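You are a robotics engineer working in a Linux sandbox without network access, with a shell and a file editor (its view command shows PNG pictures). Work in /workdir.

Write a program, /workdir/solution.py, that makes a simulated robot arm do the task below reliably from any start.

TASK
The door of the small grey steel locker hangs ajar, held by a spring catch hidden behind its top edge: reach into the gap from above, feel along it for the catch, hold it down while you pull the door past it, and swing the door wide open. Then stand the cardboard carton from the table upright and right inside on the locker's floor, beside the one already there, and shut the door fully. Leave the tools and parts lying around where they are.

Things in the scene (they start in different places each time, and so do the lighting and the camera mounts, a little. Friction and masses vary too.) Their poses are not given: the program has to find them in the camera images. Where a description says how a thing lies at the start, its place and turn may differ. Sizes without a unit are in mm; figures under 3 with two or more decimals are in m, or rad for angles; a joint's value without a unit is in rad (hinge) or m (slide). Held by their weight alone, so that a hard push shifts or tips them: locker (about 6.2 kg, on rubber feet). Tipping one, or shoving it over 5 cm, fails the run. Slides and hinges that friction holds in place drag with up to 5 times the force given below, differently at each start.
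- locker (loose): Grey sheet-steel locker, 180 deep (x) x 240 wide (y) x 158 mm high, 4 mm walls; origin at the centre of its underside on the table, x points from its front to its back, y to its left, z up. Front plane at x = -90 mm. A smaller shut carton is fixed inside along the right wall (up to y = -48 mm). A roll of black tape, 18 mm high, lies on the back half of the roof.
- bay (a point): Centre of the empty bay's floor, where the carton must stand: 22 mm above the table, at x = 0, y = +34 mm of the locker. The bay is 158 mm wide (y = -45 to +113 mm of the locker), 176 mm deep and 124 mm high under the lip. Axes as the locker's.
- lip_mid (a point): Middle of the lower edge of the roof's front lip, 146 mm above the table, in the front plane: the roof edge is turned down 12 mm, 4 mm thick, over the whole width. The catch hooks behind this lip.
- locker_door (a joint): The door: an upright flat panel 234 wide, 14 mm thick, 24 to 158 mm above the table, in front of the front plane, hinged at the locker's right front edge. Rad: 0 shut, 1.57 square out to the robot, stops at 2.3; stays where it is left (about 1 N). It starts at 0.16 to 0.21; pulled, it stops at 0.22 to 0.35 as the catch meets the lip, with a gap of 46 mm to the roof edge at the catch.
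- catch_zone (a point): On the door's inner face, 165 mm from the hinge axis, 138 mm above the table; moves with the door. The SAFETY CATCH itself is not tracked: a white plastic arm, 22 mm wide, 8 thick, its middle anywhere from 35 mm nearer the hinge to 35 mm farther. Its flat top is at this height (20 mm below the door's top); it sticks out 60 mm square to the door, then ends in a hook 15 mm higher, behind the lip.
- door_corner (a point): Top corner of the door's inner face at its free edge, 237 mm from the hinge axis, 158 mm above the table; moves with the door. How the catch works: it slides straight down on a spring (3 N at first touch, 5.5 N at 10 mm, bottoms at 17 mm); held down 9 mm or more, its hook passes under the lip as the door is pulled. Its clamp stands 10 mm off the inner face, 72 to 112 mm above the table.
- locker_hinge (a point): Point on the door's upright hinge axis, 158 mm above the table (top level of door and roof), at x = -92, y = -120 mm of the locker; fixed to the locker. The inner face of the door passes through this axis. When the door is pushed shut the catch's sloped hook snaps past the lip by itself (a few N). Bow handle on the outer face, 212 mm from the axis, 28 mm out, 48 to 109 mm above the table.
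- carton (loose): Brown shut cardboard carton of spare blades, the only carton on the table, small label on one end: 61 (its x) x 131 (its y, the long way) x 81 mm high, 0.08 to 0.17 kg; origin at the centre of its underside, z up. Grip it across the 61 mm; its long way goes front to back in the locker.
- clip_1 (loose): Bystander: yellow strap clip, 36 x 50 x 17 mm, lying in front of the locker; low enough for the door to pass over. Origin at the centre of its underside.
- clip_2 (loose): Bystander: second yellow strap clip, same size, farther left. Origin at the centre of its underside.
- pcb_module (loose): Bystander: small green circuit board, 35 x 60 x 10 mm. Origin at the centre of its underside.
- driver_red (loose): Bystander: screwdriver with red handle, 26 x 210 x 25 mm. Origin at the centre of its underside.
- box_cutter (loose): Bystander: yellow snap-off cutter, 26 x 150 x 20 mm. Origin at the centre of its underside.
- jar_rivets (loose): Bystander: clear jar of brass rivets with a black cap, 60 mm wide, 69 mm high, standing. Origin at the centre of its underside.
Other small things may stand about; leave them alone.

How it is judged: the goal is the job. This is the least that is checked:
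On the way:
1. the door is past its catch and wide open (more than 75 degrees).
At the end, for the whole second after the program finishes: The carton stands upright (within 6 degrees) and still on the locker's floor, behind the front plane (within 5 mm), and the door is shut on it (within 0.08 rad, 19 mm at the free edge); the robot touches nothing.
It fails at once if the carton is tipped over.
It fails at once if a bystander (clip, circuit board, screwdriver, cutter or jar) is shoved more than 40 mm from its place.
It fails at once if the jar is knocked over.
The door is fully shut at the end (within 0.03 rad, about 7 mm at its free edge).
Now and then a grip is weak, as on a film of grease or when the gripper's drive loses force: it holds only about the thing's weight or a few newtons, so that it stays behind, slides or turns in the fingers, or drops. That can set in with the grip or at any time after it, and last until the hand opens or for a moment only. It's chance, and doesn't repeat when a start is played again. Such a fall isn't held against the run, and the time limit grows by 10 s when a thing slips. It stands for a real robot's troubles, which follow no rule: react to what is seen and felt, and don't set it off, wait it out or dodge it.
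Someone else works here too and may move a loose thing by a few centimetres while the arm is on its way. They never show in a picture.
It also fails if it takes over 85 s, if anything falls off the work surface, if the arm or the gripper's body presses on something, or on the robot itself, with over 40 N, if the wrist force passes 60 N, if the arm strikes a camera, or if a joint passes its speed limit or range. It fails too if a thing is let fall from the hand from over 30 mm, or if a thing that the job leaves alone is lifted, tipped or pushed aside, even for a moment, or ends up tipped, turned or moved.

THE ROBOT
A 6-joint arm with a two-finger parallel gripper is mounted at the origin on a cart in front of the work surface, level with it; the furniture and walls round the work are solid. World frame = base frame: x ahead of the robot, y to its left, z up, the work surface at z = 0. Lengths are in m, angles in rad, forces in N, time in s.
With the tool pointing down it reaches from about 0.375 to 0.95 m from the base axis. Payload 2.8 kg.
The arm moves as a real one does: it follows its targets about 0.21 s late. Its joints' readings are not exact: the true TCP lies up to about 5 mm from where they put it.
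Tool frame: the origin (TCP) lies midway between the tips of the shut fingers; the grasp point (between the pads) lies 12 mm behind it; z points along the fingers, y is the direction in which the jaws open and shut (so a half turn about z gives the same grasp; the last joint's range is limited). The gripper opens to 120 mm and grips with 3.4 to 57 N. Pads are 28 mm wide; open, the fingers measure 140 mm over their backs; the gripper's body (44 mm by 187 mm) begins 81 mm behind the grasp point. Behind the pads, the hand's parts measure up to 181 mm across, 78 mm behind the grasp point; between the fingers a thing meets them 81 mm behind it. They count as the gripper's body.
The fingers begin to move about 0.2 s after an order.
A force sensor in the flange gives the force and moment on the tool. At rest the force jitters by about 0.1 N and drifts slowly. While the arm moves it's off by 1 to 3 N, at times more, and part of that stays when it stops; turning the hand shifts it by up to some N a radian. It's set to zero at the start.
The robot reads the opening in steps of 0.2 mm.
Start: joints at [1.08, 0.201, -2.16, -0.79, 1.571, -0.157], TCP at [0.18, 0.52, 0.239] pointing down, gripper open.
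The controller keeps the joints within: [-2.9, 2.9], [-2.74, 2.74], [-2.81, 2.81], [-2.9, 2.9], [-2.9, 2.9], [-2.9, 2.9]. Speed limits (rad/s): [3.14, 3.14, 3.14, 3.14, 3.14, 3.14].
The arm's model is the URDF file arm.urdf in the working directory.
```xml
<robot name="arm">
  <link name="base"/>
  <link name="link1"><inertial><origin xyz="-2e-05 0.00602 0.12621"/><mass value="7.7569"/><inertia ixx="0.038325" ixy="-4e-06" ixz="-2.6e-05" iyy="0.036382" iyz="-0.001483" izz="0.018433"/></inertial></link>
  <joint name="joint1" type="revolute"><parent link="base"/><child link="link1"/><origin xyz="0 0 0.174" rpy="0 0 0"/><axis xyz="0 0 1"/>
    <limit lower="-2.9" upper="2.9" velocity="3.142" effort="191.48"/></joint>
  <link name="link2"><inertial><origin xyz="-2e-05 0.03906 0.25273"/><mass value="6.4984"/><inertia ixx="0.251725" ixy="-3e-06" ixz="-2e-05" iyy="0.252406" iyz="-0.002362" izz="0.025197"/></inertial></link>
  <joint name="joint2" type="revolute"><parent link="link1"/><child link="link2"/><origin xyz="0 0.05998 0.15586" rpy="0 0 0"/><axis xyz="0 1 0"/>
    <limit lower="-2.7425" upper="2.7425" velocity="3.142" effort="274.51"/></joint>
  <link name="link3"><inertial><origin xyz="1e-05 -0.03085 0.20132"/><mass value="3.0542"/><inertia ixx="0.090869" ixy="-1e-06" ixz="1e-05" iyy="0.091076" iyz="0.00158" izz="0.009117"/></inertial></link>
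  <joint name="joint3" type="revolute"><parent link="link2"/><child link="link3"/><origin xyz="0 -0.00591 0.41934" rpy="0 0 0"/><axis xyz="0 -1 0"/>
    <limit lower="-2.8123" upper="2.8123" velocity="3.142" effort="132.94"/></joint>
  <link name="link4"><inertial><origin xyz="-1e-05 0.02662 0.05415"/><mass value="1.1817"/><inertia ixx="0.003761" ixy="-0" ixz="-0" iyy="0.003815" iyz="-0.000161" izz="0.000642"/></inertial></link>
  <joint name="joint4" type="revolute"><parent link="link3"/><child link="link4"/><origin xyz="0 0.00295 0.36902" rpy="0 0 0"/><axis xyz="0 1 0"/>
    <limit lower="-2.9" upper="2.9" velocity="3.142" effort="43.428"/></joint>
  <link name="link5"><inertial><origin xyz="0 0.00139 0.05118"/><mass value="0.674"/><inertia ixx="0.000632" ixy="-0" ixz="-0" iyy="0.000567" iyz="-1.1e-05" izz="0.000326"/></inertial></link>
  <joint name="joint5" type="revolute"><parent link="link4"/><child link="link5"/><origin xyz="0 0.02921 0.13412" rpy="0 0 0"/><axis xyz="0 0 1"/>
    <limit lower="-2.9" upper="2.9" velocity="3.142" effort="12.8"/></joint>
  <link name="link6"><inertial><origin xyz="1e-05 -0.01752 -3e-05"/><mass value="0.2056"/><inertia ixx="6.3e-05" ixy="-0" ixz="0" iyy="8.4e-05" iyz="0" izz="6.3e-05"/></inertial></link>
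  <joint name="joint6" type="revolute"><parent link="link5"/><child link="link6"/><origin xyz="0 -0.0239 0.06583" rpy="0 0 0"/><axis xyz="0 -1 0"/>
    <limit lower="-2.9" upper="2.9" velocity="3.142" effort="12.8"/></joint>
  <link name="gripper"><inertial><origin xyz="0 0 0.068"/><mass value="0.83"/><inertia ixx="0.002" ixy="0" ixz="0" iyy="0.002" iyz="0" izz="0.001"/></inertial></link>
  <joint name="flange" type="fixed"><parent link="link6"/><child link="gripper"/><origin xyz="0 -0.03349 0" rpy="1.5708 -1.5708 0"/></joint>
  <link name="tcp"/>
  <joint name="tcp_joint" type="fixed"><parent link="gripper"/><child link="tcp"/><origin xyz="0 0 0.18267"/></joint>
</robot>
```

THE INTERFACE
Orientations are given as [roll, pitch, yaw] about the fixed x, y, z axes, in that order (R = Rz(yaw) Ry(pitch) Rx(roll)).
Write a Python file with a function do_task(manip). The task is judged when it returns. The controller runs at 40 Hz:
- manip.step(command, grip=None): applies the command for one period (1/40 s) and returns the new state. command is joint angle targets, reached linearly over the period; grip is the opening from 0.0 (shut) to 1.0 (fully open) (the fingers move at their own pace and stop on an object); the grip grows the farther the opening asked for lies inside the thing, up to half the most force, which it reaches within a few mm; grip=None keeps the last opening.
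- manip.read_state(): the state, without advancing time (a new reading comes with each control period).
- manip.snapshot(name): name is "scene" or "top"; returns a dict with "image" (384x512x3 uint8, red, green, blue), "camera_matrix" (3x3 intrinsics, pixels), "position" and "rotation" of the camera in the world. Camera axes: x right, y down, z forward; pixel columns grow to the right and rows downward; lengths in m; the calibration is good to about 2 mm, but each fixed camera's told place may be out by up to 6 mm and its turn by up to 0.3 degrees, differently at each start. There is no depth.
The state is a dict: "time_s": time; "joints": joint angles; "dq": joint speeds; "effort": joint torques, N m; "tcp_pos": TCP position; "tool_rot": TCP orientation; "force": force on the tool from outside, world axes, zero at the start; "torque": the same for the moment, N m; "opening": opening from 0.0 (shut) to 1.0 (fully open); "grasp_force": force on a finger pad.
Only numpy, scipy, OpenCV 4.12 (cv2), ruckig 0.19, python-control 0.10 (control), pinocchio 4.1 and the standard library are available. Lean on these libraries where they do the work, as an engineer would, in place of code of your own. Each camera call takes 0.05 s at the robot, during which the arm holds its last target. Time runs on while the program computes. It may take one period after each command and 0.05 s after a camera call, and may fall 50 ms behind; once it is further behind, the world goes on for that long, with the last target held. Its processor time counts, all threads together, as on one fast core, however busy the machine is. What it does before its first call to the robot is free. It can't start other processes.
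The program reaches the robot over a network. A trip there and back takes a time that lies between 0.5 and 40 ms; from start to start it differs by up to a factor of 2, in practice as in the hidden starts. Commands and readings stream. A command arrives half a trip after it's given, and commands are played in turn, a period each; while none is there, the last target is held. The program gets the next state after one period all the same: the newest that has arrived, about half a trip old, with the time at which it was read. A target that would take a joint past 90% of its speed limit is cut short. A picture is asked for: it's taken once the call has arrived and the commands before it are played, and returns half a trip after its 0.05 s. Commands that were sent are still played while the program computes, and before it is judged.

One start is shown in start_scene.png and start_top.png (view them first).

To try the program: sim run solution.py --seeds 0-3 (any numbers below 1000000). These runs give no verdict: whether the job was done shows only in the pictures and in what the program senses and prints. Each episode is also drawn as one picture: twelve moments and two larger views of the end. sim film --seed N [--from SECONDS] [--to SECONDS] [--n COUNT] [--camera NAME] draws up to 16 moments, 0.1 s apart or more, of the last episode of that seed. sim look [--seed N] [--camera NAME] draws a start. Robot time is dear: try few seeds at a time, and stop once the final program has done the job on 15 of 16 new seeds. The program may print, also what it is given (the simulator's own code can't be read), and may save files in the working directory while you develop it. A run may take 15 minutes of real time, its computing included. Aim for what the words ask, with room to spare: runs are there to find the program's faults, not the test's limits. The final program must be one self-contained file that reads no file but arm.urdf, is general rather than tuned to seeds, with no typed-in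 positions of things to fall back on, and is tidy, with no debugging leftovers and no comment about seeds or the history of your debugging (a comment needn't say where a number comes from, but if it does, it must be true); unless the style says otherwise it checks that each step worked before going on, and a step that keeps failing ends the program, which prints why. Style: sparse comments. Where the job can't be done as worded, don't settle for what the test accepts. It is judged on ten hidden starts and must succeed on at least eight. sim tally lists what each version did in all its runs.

View /workdir/start_scene.png

View /workdir/start_top.png

```bash
cd /workdir; ls -la; sim --help; sim run --help; sim look --help; sim film --help; nproc; cat arm.urdf | head -60
```

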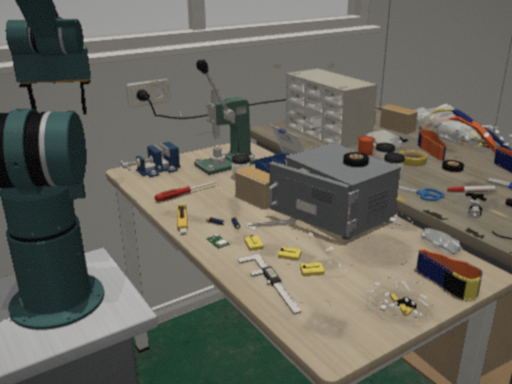

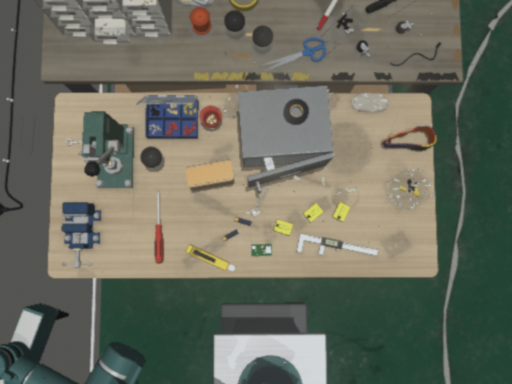

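```text
total 520
drwxr-xr-x  3 agent agent   4096 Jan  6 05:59 .
drwxr-xr-x 23 root  root    4096 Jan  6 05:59 ..
-rw-r--r--  1 agent agent   3051 Jan  1  1970 arm.urdf
drwxr-xr-x  2 agent agent   4096 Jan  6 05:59 pics
-rw-r--r--  1 agent agent 287304 Jan  1  1970 start_scene.png
-rw-r--r--  1 agent agent 224548 Jan  1  1970 start_top.png
usage: sim [-h] {run,look,film,tally} ...

positional arguments:
  {run,look,film,tally}

options:
  -h, --help            show this help message and exit
usage: sim run [-h] [--seeds SEEDS] [--film] program

positional arguments:
  program

options:
  -h, --help     show this help message and exit
  --seeds SEEDS
  --film
usage: sim look [-h] [--seed SEED] [--camera CAMERA]

options:
  -h, --help       show this help message and exit
  --seed SEED
  --camera CAMERA
usage: sim film [-h] [--seed SEED] [--from START] [--to STOP] [--n N]
                [--camera CAMERA]

options:
  -h, --help       show this help message and exit
  --seed SEED
  --from START
  --to STOP
  --n N
  --camera CAMERA
4
<robot name="arm">
  <link name="base"/>
  <link name="link1"><inertial><origin xyz="-2e-05 0.00602 0.12621"/><mass value="7.7569"/><inertia ixx="0.038325" ixy="-4e-06" ixz="-2.6e-05" iyy="0.036382" iyz="-0.001483" izz="0.018433"/></inertial></link>
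  <joint name="joint1" type="revolute"><parent link="base"/><child link="link1"/><origin xyz="0 0 0.174" rpy="0 0 0"/><axis xyz="0 0 1"/>
    <limit lower="-2.9" upper="2.9" velocity="3.142" effort="191.48"/></joint>
  <link name="link2"><inertial><origin xyz="-2e-05 0.03906 0.25273"/><mass value="6.4984"/><inertia ixx="0.251725" ixy="-3e-06" ixz="-2e-05" iyy="0.252406" iyz="-0.002362" izz="0.025197"/></inertial></link>
  <joint name="joint2" type="revolute"><parent link="link1"/><child link="link2"/><origin xyz="0 0.05998 0.15586" rpy="0 0 0"/><axis xyz="0 1 0"/>
    <limit lower="-2.7425" upper="2.7425" velocity="3.142" effort="274.51"/></joint>
  <link name="link3"><inertial><origin xyz="1e-05 -0.03085 0.20132"/><mass value="3.0542"/><inertia ixx="0.090869" ixy="-1e-06" ixz="1e-05" iyy="0.091076" iyz="0.00158" izz="0.009117"/></inertial></link>
  <joint name="joint3" type="revolute"><parent link="link2"/><child link="link3"/><origin xyz="0 -0.00591 0.41934" rpy="0 0 0"/><axis xyz="0 -1 0"/>
    <limit lower="-2.8123" upper="2.8123" velocity="3.142" effort="132.94"/></joint>
  <link name="link4"><inertial><origin xyz="-1e-05 0.02662 0.05415"/><mass value="1.1817"/><inertia ixx="0.003761" ixy="-0" ixz="-0" iyy="0.003815" iyz="-0.000161" izz="0.000642"/></inertial></link>
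  <joint name="joint4" type="revolute"><parent link="link3"/><child link="link4"/><origin xyz="0 0.00295 0.36902" rpy="0 0 0"/><axis xyz="0 1 0"/>
    <limit lower="-2.9" upper="2.9" velocity="3.142" effort="43.428"/></joint>
  <link name="link5"><inertial><origin xyz="0 0.00139 0.05118"/><mass value="0.674"/><inertia ixx="0.000632" ixy="-0" ixz="-0" iyy="0.000567" iyz="-1.1e-05" izz="0.000326"/></inertial></link>
  <joint name="joint5" type="revolute"><parent link="link4"/><child link="link5"/><origin xyz="0 0.02921 0.13412" rpy="0 0 0"/><axis xyz="0 0 1"/>
    <limit lower="-2.9" upper="2.9" velocity="3.142" effort="12.8"/></joint>
  <link name="link6"><inertial><origin xyz="1e-05 -0.01752 -3e-05"/><mass value="0.2056"/><inertia ixx="6.3e-05" ixy="-0" ixz="0" iyy="8.4e-05" iyz="0" izz="6.3e-05"/></inertial></link>
  <joint name="joint6" type="revolute"><parent link="link5"/><child link="link6"/><origin xyz="0 -0.0239 0.06583" rpy="0 0 0"/><axis xyz="0 -1 0"/>
    <limit lower="-2.9" upper="2.9" velocity="3.142" effort="12.8"/></joint>
  <link name="gripper"><inertial><origin xyz="0 0 0.068"/><mass value="0.83"/><inertia ixx="0.002" ixy="0" ixz="0" iyy="0.002" iyz="0" izz="0.001"/></inertial></link>
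  <joint name="flange" type="fixed"><parent link="link6"/><child link="gripper"/><origin xyz="0 -0.03349 0" rpy="1.5708 -1.5708 0"/></joint>
  <link name="tcp"/>
  <joint name="tcp_joint" type="fixed"><parent link="gripper"/><child link="tcp"/><origin xyz="0 0 0.18267"/></joint>
</robot>
```

```bash
cd /workdir; mkdir -p data; cat > cap.py <<'E'
import numpy as np, pickle, time, os
def do_task(manip):
    d={n:manip.snapshot(n) for n in ("scene","top")}
    d['more']=[{n:manip.snapshot(n)['image'] for n in ("scene","top")} for _ in range(3)]
    d['state']=manip.read_state()
    k=len([f for f in os.listdir('data') if f.startswith('s')])
    pickle.dump(d,open(f'data/s{k}.pkl','wb'))
    np.set_printoptions(precision=4,suppress=True)
    for n in ("scene","top"): print(n,d[n]['camera_matrix'],d[n]['position'],d[n]['rotation'])
    print(k,d['state'])
E
time sim run cap.py --seeds 0; ls data pics; sim look --seed 1; sim look --seed 1 --camera top; sim look --camera foo; sim tally; python3 -c "import cv2,pinocchio,ruckig,scipy,matplotlib"
```

```text
seed 0: ran (1.97 s)
  peaks (forces smoothed over 0.04 s; joint_speed as a share of its limit): {'wrist_N': 0.13, 'joint_speed': 0.0}
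  printed:
    scene [[526.713    0.     266.3592]
     [  0.     526.713  186.1477]
     [  0.       0.       1.    ]] [-0.1465 -0.9828  0.6552] [-1.9887  0.0297 -0.5987]
    top [[488.8855   0.     256.6917]
     [  0.     488.8855 199.5603]
     [  0.       0.       1.    ]] [0.413  0.0604 1.4235] [-3.0384 -0.0018 -1.5681]
    0 {'time_s': 0.65, 'joints': array([ 1.0796,  0.2056, -2.1607, -0.7857,  1.5708, -0.1574]), 'dq': array([-0.    , -0.0005, -0.0002, -0.0006, -0.0001,  0.0007]), 'effort': array([ -0.0833, -23.2916,  24.7356,  -3.8643,   0.0043,   0.0026]), 'tcp_pos': array([0.1794, 0.5181, 0.2348]), 'tool_rot': array([-3.1401,  0.0097,  1.237 ]), 'force': array([-0.2506, -0.285 ,  0.0977]), 'torque': array([-0.01  ,  0.0115,  0.0041]), 'grasp_force': 0.0, 'opening': 1.0002081945369754}
1 run
data:
s0.pkl

pics:
picture: /workdir/pics/look_1.png
picture: /workdir/pics/look_2.png
version 1, cap.py: 1 runs, on seeds 0; peak wrist force 0 N, highest fall 0 mm, largest shift of a thing to be left alone 0 mm
The program as it stands hasn't run.

real	0m12.552s
user	0m0.030s
sys	0m0.022s
refused: cameras: scene, top
```

View /workdir/pics/look_1.png

View /workdir/pics/look_2.png

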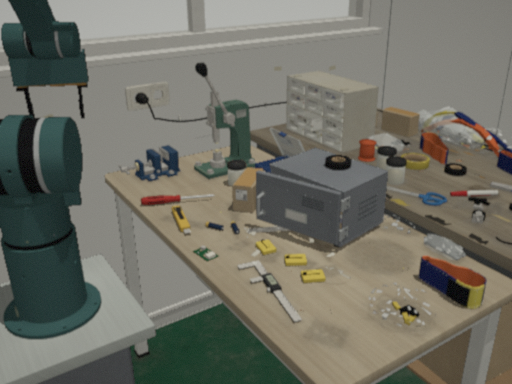

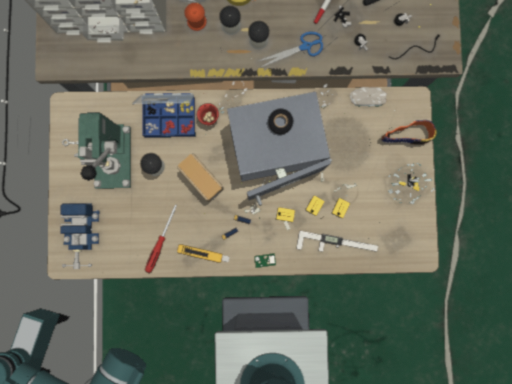

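```bash
cd /workdir; mkdir -p looks; time (for s in $(seq 0 23); do p=$(sim look --seed $s --camera top | awk '{print $2}'); cp $p looks/top$s.png; done); python3 -c "
import cv2,numpy as np
ims=[cv2.imread(f'looks/top{s}.png')[70:290,100:400] for s in range(24)]
print(cv2.imread('looks/top0.png').shape)
cv2.imwrite('m.png',np.vstack([np.hstack(ims[i*6:i*6+6]) for i in range(4)]))"; python3 -c "import matplotlib; print('mpl')"
```

View /workdir/m.png

```text
(384, 512, 3)
mpl

real	2m1.091s
user	0m1.251s
sys	0m0.651s
```

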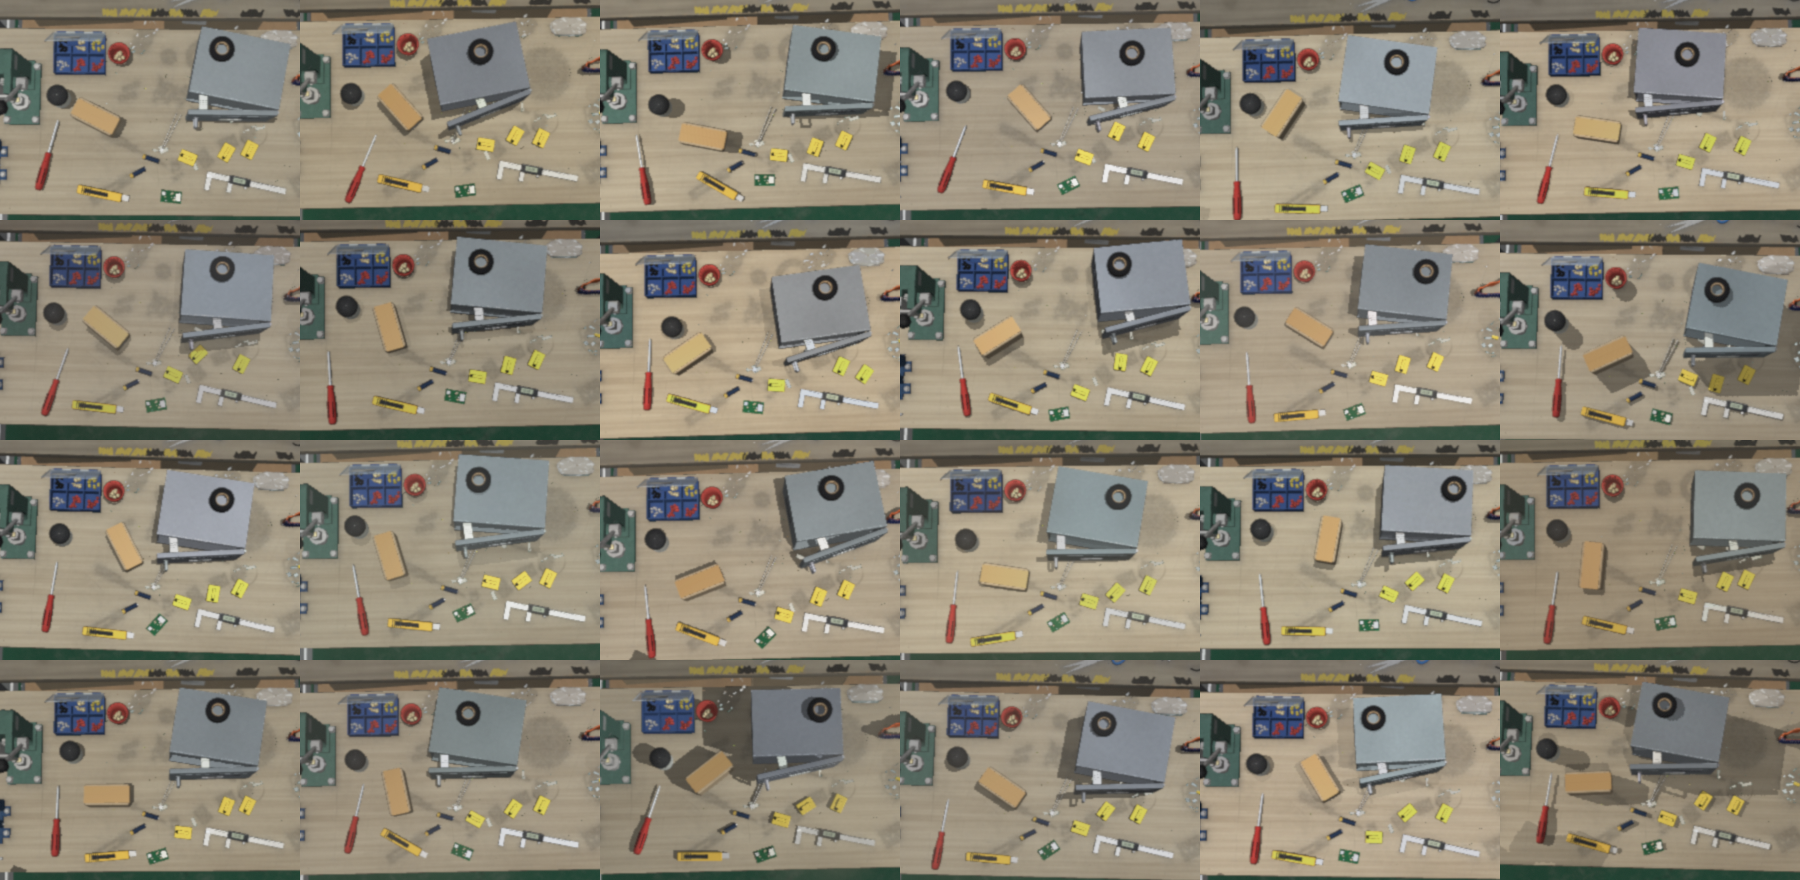

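```bash
cd /workdir; cat > v0.py <<'E'
import cv2,numpy as np,pickle
from scipy.spatial.transform import Rotation as Ro
d=pickle.load(open('data/s0.pkl','rb'))
print(np.std(d['top']['image'].astype(float)-d['more'][0]['top']))
c=d['top'];R=Ro.from_euler('xyz',c['rotation']).as_matrix()
def bp(u,v,z):
    r=R@np.linalg.inv(c['camera_matrix'])@[u,v,1];return (c['position']+r*(z-c['position'][2])/r[2]).round(3)
for p in [(288,160,.158),(380,173,.158),(300,97,.158),(197,187,.081),(158,165,.069),(55,100,0),(435,285,0)]:print(p,bp(*p))
ims=[cv2.resize(cv2.imread(f'looks/top{s}.png')[75:235,135:405],None,fx=3.4,fy=3.4,interpolation=cv2.INTER_CUBIC) for s in (0,11,20,22,23)]
ims.append(cv2.resize(d['scene']['image'][120:280,190:460,::-1],None,fx=3.4,fy=3.4,interpolation=cv2.INTER_CUBIC))
cv2.imwrite('m.png',np.vstack([np.hstack(ims[i*2:i*2+2]) for i in range(3)]))
o=[]
for s in (0,6,8,11,20,22):
    im=cv2.GaussianBlur(cv2.imread(f'looks/top{s}.png').astype(np.float32),(0,0),.7)[40:300,40:450]+8
    a=np.log(im[...,2]/im[...,0]); b=np.log(im[...,2]/im[...,1])
    o.append(np.hstack([cv2.applyColorMap(np.clip((a+.3)*200,0,255).astype('u1'),cv2.COLORMAP_TURBO),cv2.applyColorMap(np.clip((b+.15)*500,0,255).astype('u1'),cv2.COLORMAP_TURBO)]))
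cv2.imwrite('m2.png',np.vstack([np.hstack(o[i*2:i*2+2]) for i in range(3)]))
E
python3 v0.py
```

View /workdir/m.png

View /workdir/m2.png

```text
0.8140322123189276
(288, 160, 0.158) [ 0.649 -0.023  0.158]
(380, 173, 0.158) [ 0.615 -0.264  0.158]
(300, 97, 0.158) [ 0.819 -0.056  0.158]
(197, 187, 0.081) [0.587 0.224 0.081]
(158, 165, 0.069) [0.65  0.335 0.069]
(55, 100, 0) [0.858 0.662 0.   ]
(435, 285, 0) [ 0.315 -0.455  0.   ]
```

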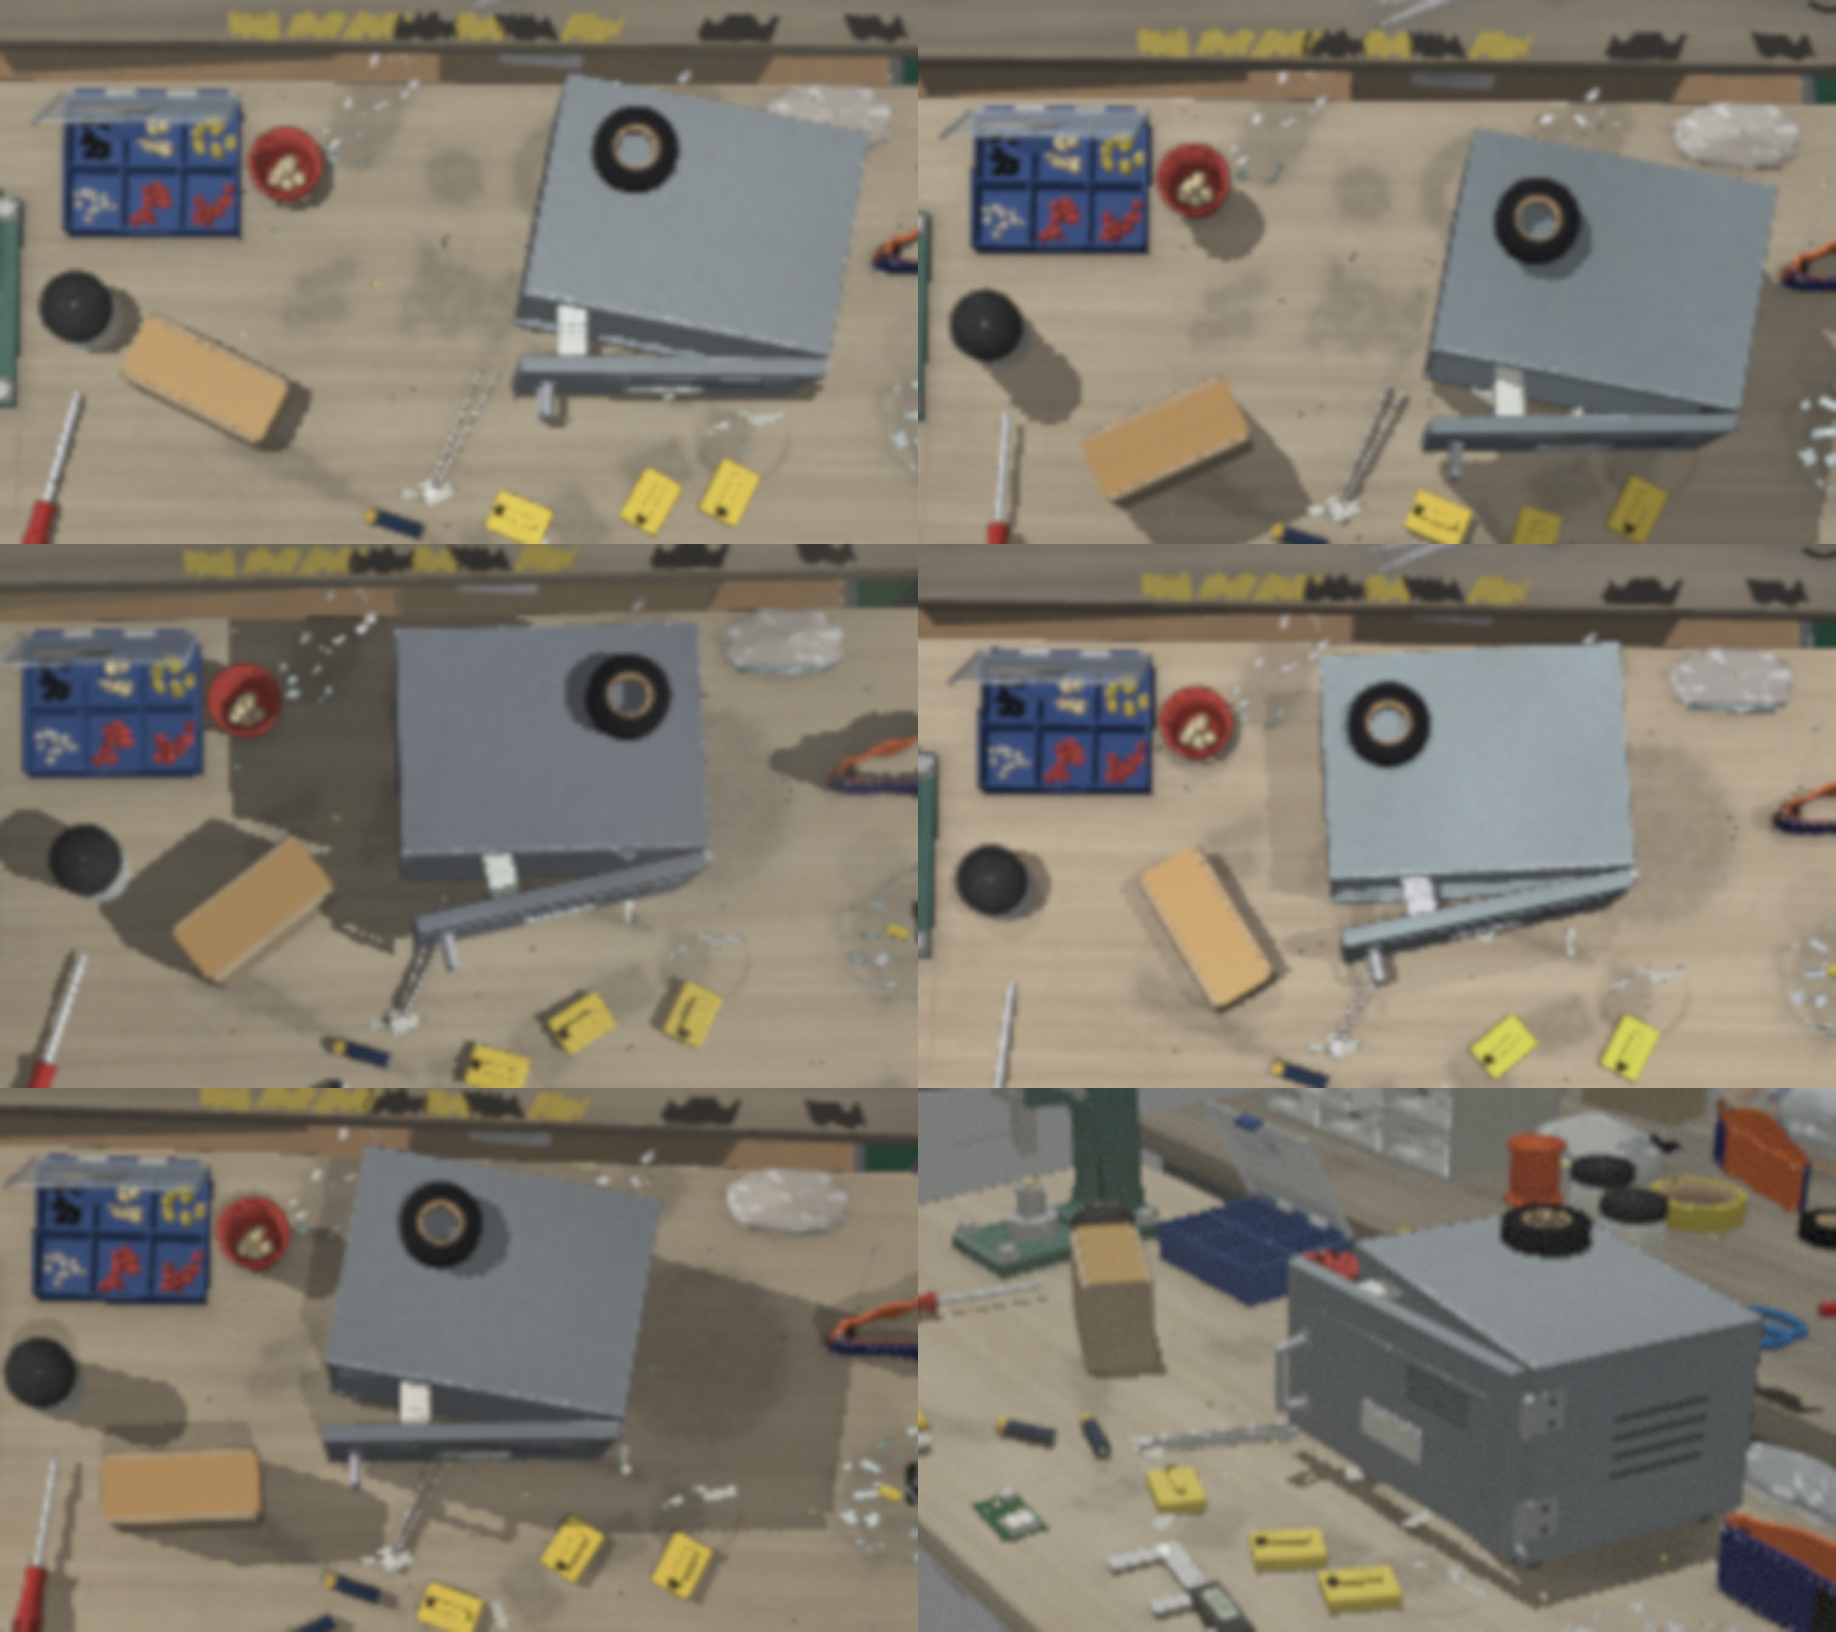

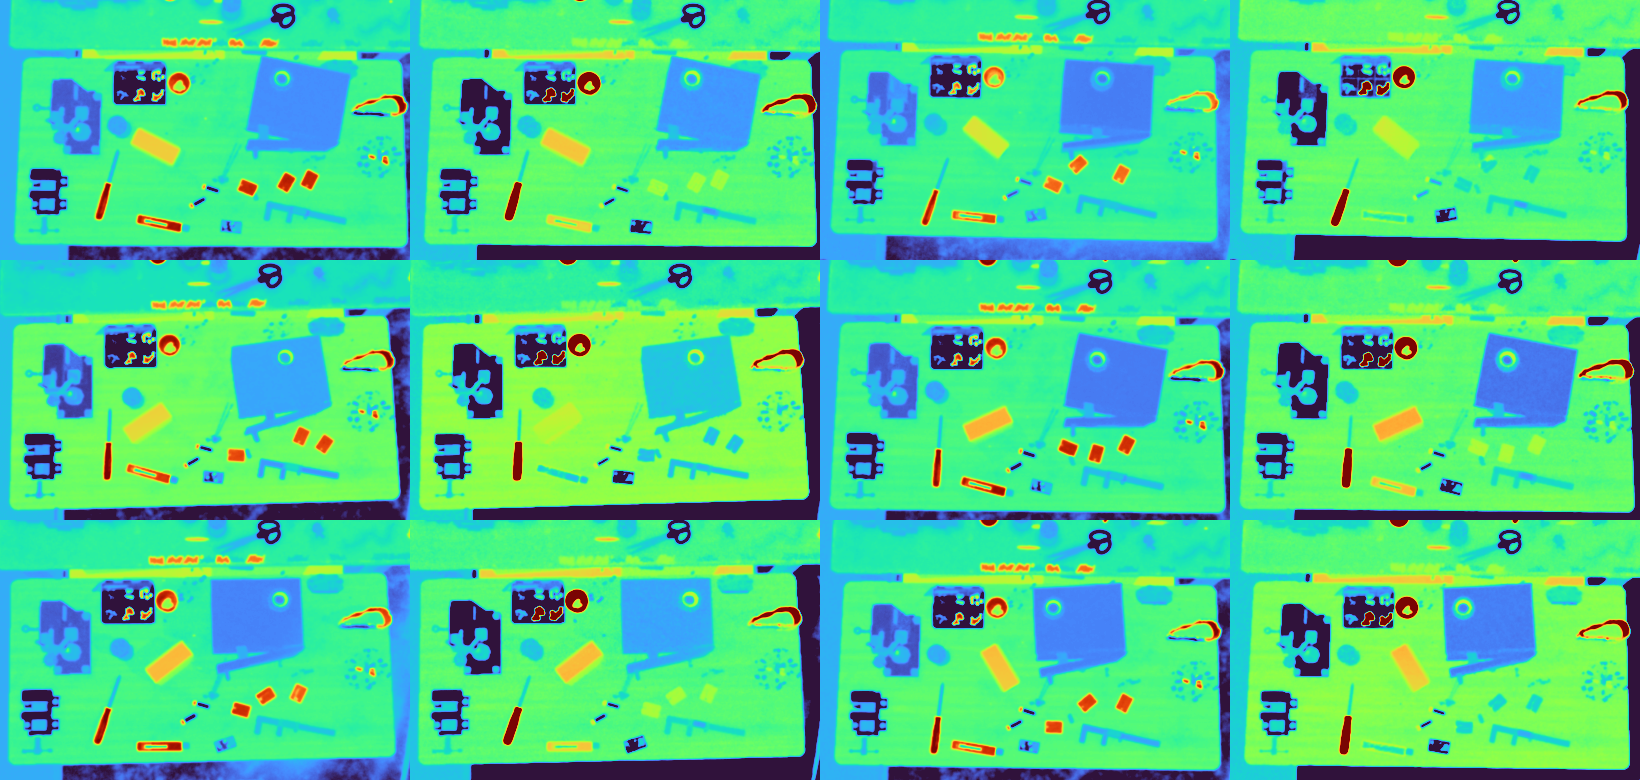

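```bash
cd /workdir; cat > p1.py <<'E'
"""Open the locker past its safety catch, stand the carton inside, and shut the door."""
from collections import deque

import cv2
import numpy as np
import pinocchio as pin
from scipy.optimize import least_squares
from scipy.spatial.transform import Rotation

cv2.setNumThreads(1)

DT = 0.025
UP = np.array([0.0, 0.0, 1.0])

JAW_SPAN = 0.120
FINGER_THICK = 0.010
FINGER_HALF_WIDTH = 0.014
GRASP_BEHIND_TCP = 0.012

ROOF_Z = 0.158
FLOOR_Z = 0.022
FRONT_X = -0.090
BAY_Y = 0.034
HINGE = (-0.092, -0.120)
DOOR_LENGTH = 0.237
DOOR_THICK = 0.014
CATCH_Z = 0.138
CATCH_HALF_WIDTH = 0.011
CARTON_LENGTH, CARTON_WIDTH, CARTON_HEIGHT = 0.131, 0.061, 0.081
JAR_RADIUS, JAR_HEIGHT = 0.030, 0.069


class StepFailed(Exception):
    pass


# ---------------------------------------------------------------- geometry
# A planar pose is (x, y, yaw). The carton's yaw is that of its long way.

def wrap(angle, period=2 * np.pi):
    return (angle + period / 2) % period - period / 2


def rot_z(angle):
    c, s = np.cos(angle), np.sin(angle)
    return np.array([[c, -s, 0.0], [s, c, 0.0], [0.0, 0.0, 1.0]])


def to_world(pose, points):
    return np.asarray(points) @ rot_z(pose[2]).T + [pose[0], pose[1], 0.0]


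def to_local(pose, points):
    return (np.asarray(points) - [pose[0], pose[1], 0.0]) @ rot_z(pose[2])


def box(xs, ys, zs):
    return np.array([(x, y, z) for x in xs for y in ys for z in zs])


LOCKER_BOX = box((FRONT_X, -FRONT_X), (-0.120, 0.120), (0.016, ROOF_Z))
DOOR_BOX = box((0.003, DOOR_LENGTH), (0.0, DOOR_THICK), (0.024, ROOF_Z))
CARTON_BOX = box((-CARTON_LENGTH / 2, CARTON_LENGTH / 2),
                 (-CARTON_WIDTH / 2, CARTON_WIDTH / 2), (0.0, CARTON_HEIGHT))


def door_pose(locker, angle):
    """Frame at the hinge: x along the door's inner face, y the way it opens."""
    x, y, _ = to_world(locker, (*HINGE, 0.0))
    return np.array([x, y, locker[2] + np.pi / 2 + angle])


# ------------------------------------------------------------------ vision

def ramp(value, zero, one):
    return np.clip((value - zero) / (one - zero), 0.0, 1.0).astype(np.float32)


class View:
    """One picture, as colour ratios against the table's, which shadows hardly change."""

    CELL = 0.004
    GRID = np.stack(np.meshgrid(np.arange(0.28, 0.98, CELL), np.arange(-0.48, 0.62, CELL),
                                indexing="ij"), axis=-1)

    def __init__(self, shot):
        self.matrix = np.asarray(shot["camera_matrix"])
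        self.position = np.asarray(shot["position"])
        self.rotation = Rotation.from_euler("xyz", shot["rotation"]).as_matrix()
        red, green, blue = cv2.split(np.log(shot["image"].astype(np.float32) + 4))
        self.warm, self.red, self.light = (
            c - np.median(self.plan(c, 0.0)[20:-40]) for c in (red - blue, red - green, green))

    def project(self, points):
        uvw = (points - self.position) @ self.rotation @ self.matrix.T
        return (uvw[..., :2] / uvw[..., 2:])

    def sample(self, image, points):
        return cv2.remap(image, self.project(points).astype(np.float32), None, cv2.INTER_LINEAR)

    def plan(self, image, height):
        return self.sample(image, np.dstack([self.GRID, np.full(self.GRID.shape[:2], height)]))

    def search(self, mask, height, size, yaws):
        """Coarse pose and score of the level rectangle that stands out best in the mask."""
        plan = self.plan(mask, height)
        rim = 0.016
        n = int((np.hypot(*size) / 2 + rim) / self.CELL)
        cells = np.moveaxis(np.mgrid[-n:n + 1, -n:n + 1], 0, -1) * self.CELL
        best = (None, -np.inf)
        for yaw in yaws:
            out = (np.abs(cells @ rot_z(yaw)[:2, :2]) - np.array(size) / 2).max(axis=-1)
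            inside, ring = out < 0, (out > self.CELL) & (out < rim)
            score = cv2.filter2D(plan, -1, inside / inside.sum() - ring / ring.sum(),
                                 borderType=cv2.BORDER_CONSTANT)
            if score.max() > best[1]:
                cell = np.unravel_index(score.argmax(), score.shape)
                best = (np.append(self.GRID[cell], yaw), score.max())
        return best

    def depth_inside(self, solids, pixels):
        """How many pixels deep each pixel lies in the outline of some convex solids."""
        depths = []
        for corners in solids:
            uv = self.project(corners)
            hull = uv[cv2.convexHull(uv.astype(np.float32), returnPoints=False)[:, 0]]
            normals = (np.roll(hull, -1, axis=0) - hull)[:, ::-1] * [-1, 1]
            normals /= np.linalg.norm(normals, axis=1, keepdims=True) + 1e-12
            depths.append((normals @ pixels.T - (normals * hull).sum(1)[:, None]).min(axis=0))
        return np.max(depths, axis=0)

    def pixels_near(self, solids, outside, inside=np.inf):
        uv = self.project(np.vstack(solids))
        size = self.warm.shape[::-1]
        low = np.clip(uv.min(0) - outside, 0, size).astype(int)
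        high = np.clip(uv.max(0) + outside + 1, low, size).astype(int)
        pixels = np.mgrid[low[0]:high[0], low[1]:high[1]].reshape(2, -1).T
        depth = self.depth_inside(solids, pixels)
        return pixels[(depth > -outside) & (depth < inside)]

    def values_in(self, image, solids):
        u, v = self.pixels_near(solids, -1.5).T
        return image[v, u]

    def fit(self, model, guess, mask, weight):
        """Adjust the parameters until the outline of model(parameters) matches the mask."""
        for blur in (4.0, 1.2):
            pixels = self.pixels_near(model(guess), 3 * blur, 3 * blur)
            u, v = pixels.T
            seen, trust, start = mask[v, u], weight[v, u], guess

            def residual(p):
                cover = 0.5 + 0.5 * np.tanh(self.depth_inside(model(p), pixels) / blur)
                return np.append(trust * (cover - seen), p - start)

            guess = least_squares(residual, guess, x_scale="jac", ftol=1e-4, max_nfev=15).x
        return guess

    def steel(self):
        """Soft mask of grey steel, and weights that leave out the teal and black robot."""
        weight = ramp(self.red, -0.5, -0.35) * ramp(self.light, -1.6, -1.3)
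        return ramp(self.warm, -0.06, -0.34), weight


def locker_solids(p):
    return [to_world(p, LOCKER_BOX), to_world(door_pose(p, p[3]), DOOR_BOX)]


def find_locker(view):
    """The locker's pose and the angle of its door, which hangs ajar."""
    mask, weight = view.steel()
    guess, score = view.search(mask * weight, ROOF_Z, (0.200, 0.240), np.arange(-0.6, 0.61, 0.1))
    p = view.fit(locker_solids, np.append(guess, 0.19), mask, weight)
    if score < 0.4 or view.values_in(mask, locker_solids(p)).mean() < 0.75:
        raise StepFailed("the locker is not to be seen")
    return p[:3], p[3]


def find_door(view, locker):
    mask, weight = view.steel()
    steel = mask * weight
    u, v = view.pixels_near([to_world(locker, LOCKER_BOX)], 0.0).T
    evidence = 2 * steel - weight
    evidence[v, u] = 0.0
    guess = max(np.arange(0.0, 2.3, 0.04), key=lambda a: view.values_in(
        evidence, [to_world(door_pose(locker, a), DOOR_BOX)]).sum())
    return view.fit(lambda a: locker_solids(np.append(locker, a)), [guess], mask, weight)[0]


def find_jar(view):
    """Centre of the jar's black cap, or None."""
    black = ramp(view.light, -0.6, -1.0) * (np.abs(view.warm + 0.3) < 0.22) * (view.red > -0.3)
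    pose, score = view.search(black, JAR_HEIGHT, (0.050, 0.050), [0.0])
    return pose[:2] if score > 0.5 else None


def find_carton(view, tone=None):
    """Pose of the standing carton, its colour, and the share of its outline that is seen."""
    level = tone or 0.25
    mask = ramp(view.warm, 0.2 * level, 0.8 * level)
    mask *= ramp(cv2.dilate(view.warm, np.ones((5, 5))), 0.75, 0.6)
    pose, _ = view.search(mask, CARTON_HEIGHT, (CARTON_LENGTH, CARTON_WIDTH),
                          np.arange(0.0, np.pi, np.pi / 18))
    weight = ramp(cv2.erode(view.warm, np.ones((3, 3))), -0.22, -0.12)
    tone = tone or np.median(view.values_in(view.warm, [to_world(pose, CARTON_BOX)]))
    mask = ramp(view.warm, 0.1 * tone, 0.9 * tone)
    pose = view.fit(lambda p: [to_world(p, CARTON_BOX)], pose, mask, weight)
    return pose, tone, view.values_in(mask, [to_world(pose, CARTON_BOX)]).mean()
E
cat > v1.py <<'E'
from p1 import *
import pickle,time
np.set_printoptions(precision=3,suppress=True)
d=pickle.load(open('data/s0.pkl','rb'))['top']
def draw(v,im,solids,col,S):
    for s in solids:
        uv=((v.project(s)+.5)*S-.5)
        cv2.polylines(im,[cv2.convexHull(uv.astype(np.float32)).round().astype(np.int32)],True,col,1)
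o=[]
for s in range(24):
    im=cv2.imread(f'looks/top{s}.png'); t=time.process_time()
    v=View(dict(d,image=im[...,::-1].copy())); L,a=find_locker(v); t1=time.process_time(); c,tone,sh=find_carton(v); t2=time.process_time(); j=find_jar(v); a2=find_door(v,L)
    print(s,L,round(a,3),round(a2,3),c,round(tone,2),round(sh,2),j,np.array([t1-t,t2-t1,time.process_time()-t2]), to_local(L,[*c[:2],0]))
    im=cv2.resize(im,None,fx=2,fy=2,interpolation=cv2.INTER_CUBIC)
    draw(v,im,locker_solids(np.append(L,a))+[to_world(c,CARTON_BOX)]+([to_world([*j,0],box((-.03,.03),(-.03,.03),(.069,)))] if j is not None else []),(0,0,255),2)
    o.append(im[150:470,270:810])
cv2.imwrite('m.png',np.vstack([np.hstack(o[i*4:i*4+4]) for i in range(6)]))
E
OMP_NUM_THREADS=1 python3 v1.py
```

View /workdir/m.png

```text
Traceback (most recent call last):
  File "/workdir/v1.py", line 12, in <module>
    v=View(dict(d,image=im[...,::-1].copy())); L,a=find_locker(v); t1=time.process_time(); c,tone,sh=find_carton(v); t2=time.process_time(); j=find_jar(v); a2=find_door(v,L)
                                                   ~~~~~~~~~~~^^^
  File "/workdir/p1.py", line 175, in find_locker
    raise StepFailed("the locker is not to be seen")
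p1.StepFailed: the locker is not to be seen
```

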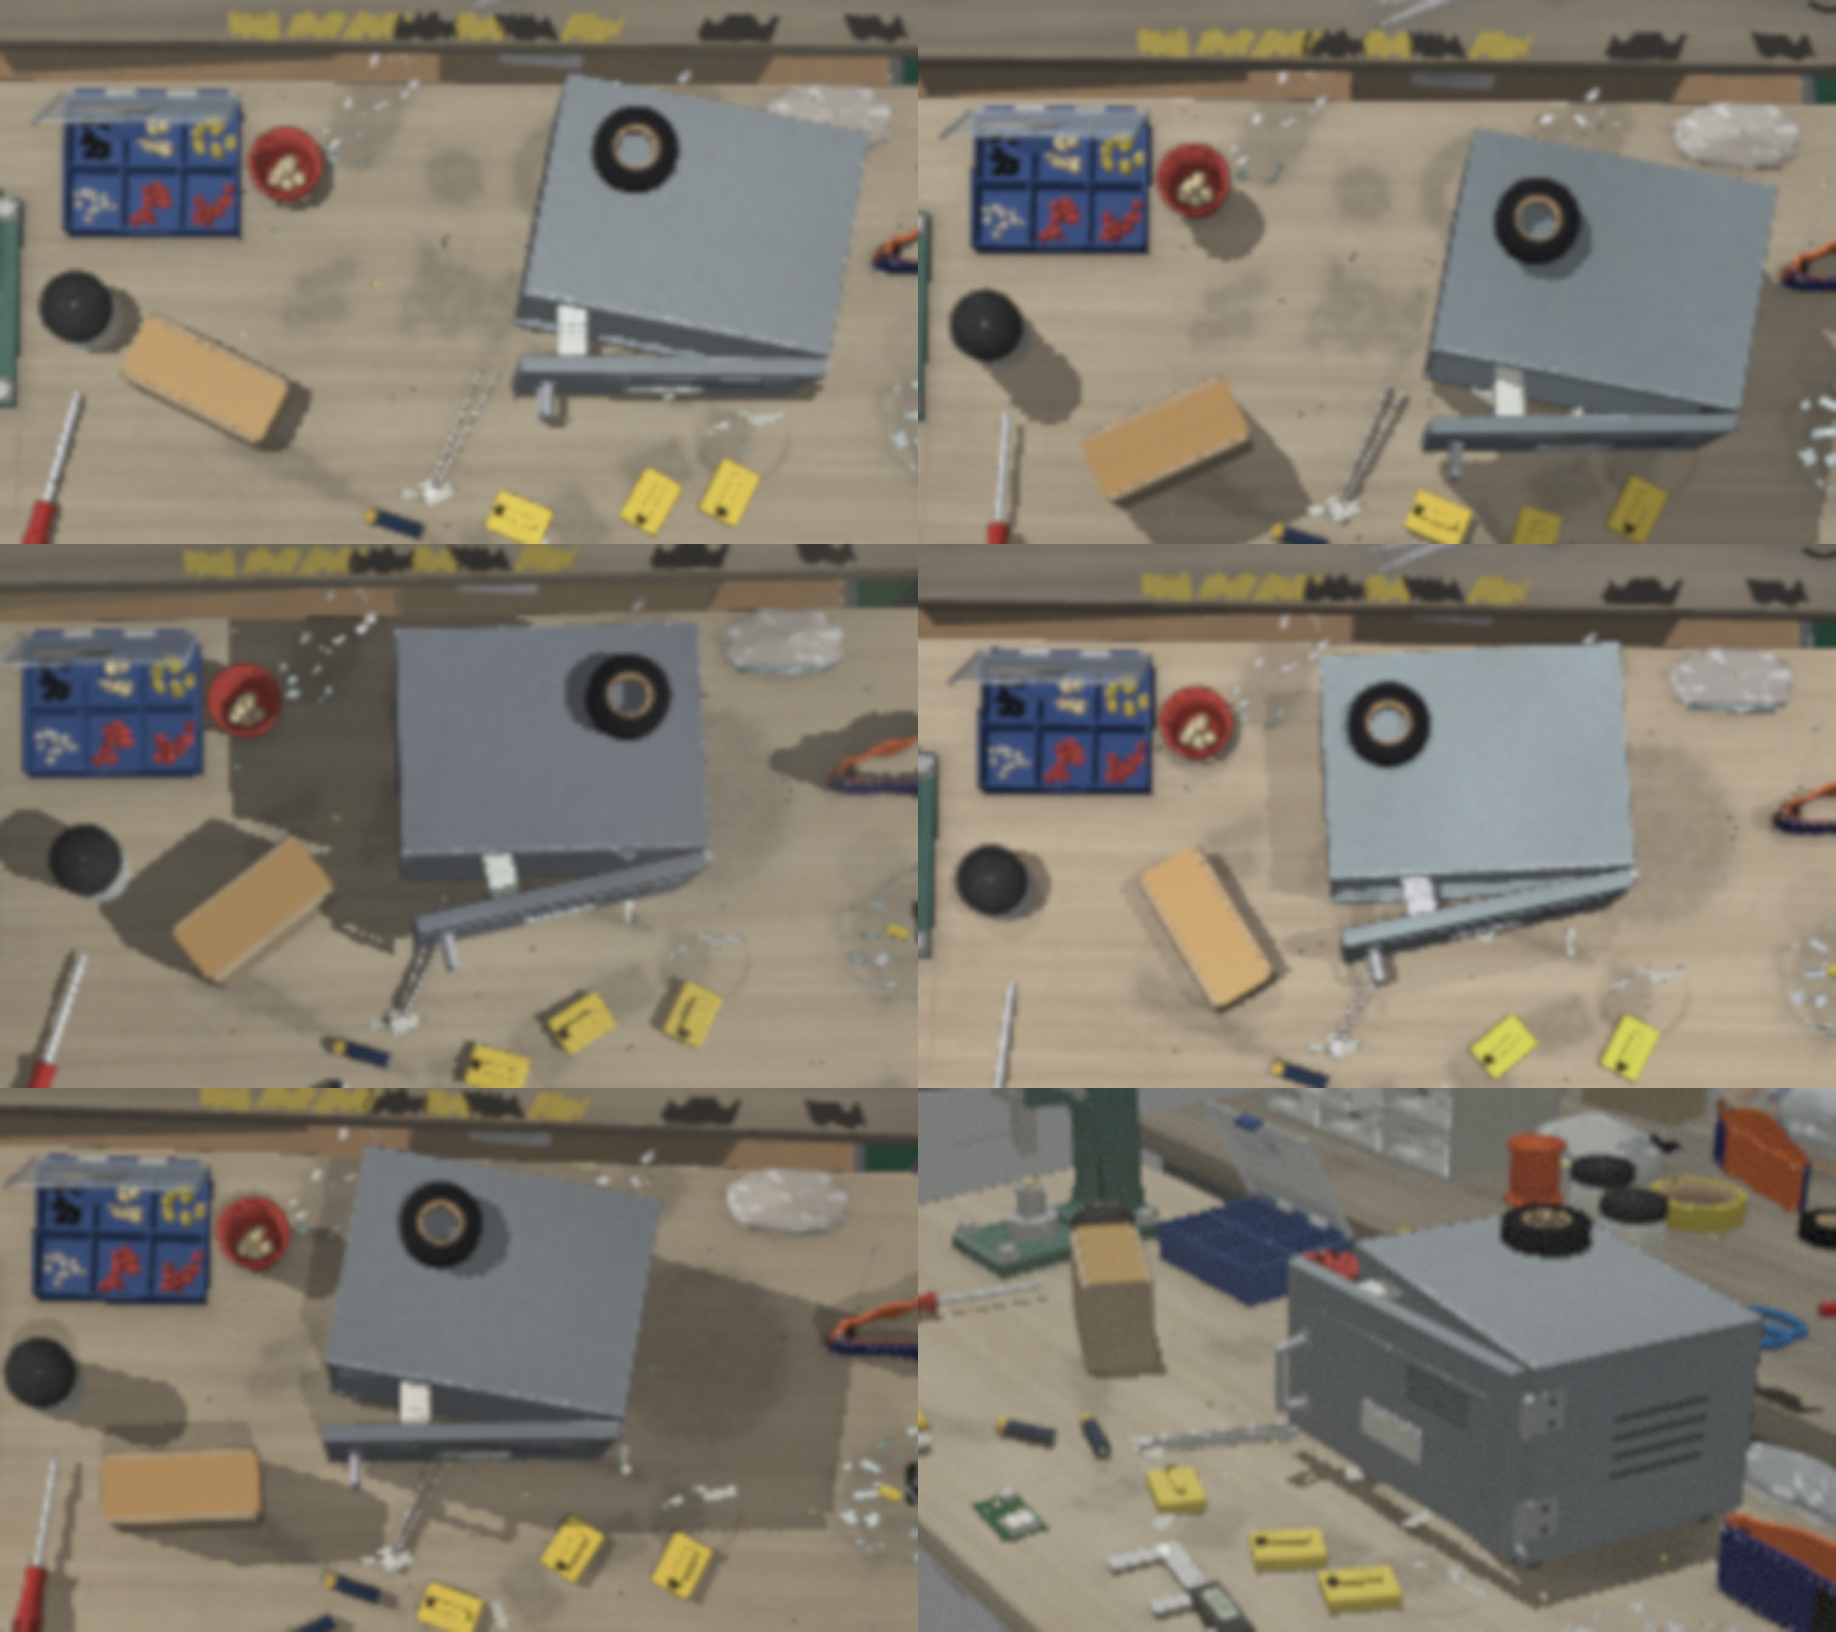

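```bash
cd /workdir; cat > v2.py <<'E'
from p1 import *
import pickle
np.set_printoptions(precision=3,suppress=True)
d=pickle.load(open('data/s0.pkl','rb'))['top']
v=View(d)
for n,(u,w) in dict(roof=(340,145),carton=(197,187),jar=(158,165),robot=(115,360),clip=(327,222),floor=(340,167),table=(230,150)).items(): print(n,d['image'][w,u],v.warm[w,u],v.red[w,u],v.light[w,u])
m,w=v.steel();g,s=v.search(m*w,ROOF_Z,(.2,.24),np.arange(-.6,.61,.1));print(g,s)
p=v.fit(locker_solids,np.append(g,.19),m,w);print(p,v.values_in(m,locker_solids(p)).mean())
E
python3 v2.py
```

```text
roof [138 145 149] -0.27490193 -0.110396385 -0.014551163
carton [190 157 112] 0.3139767 0.1241765 0.06290674
jar [58 59 60] -0.23204 -0.07827759 -0.8753629
robot [52 77 78] -0.5816589 -0.43137503 -0.62404823
clip [213 190  84] 0.7022695 0.04976225 0.24936056
floor [139 146 150] -0.27439886 -0.110067844 -0.007862091
table [156 146 125] 0.015070364 0.0022611618 -0.007862091
[ 0.7   -0.156 -0.2  ] 0.56914353
[ 0.711 -0.161 -0.19   0.181] 0.72831345
```

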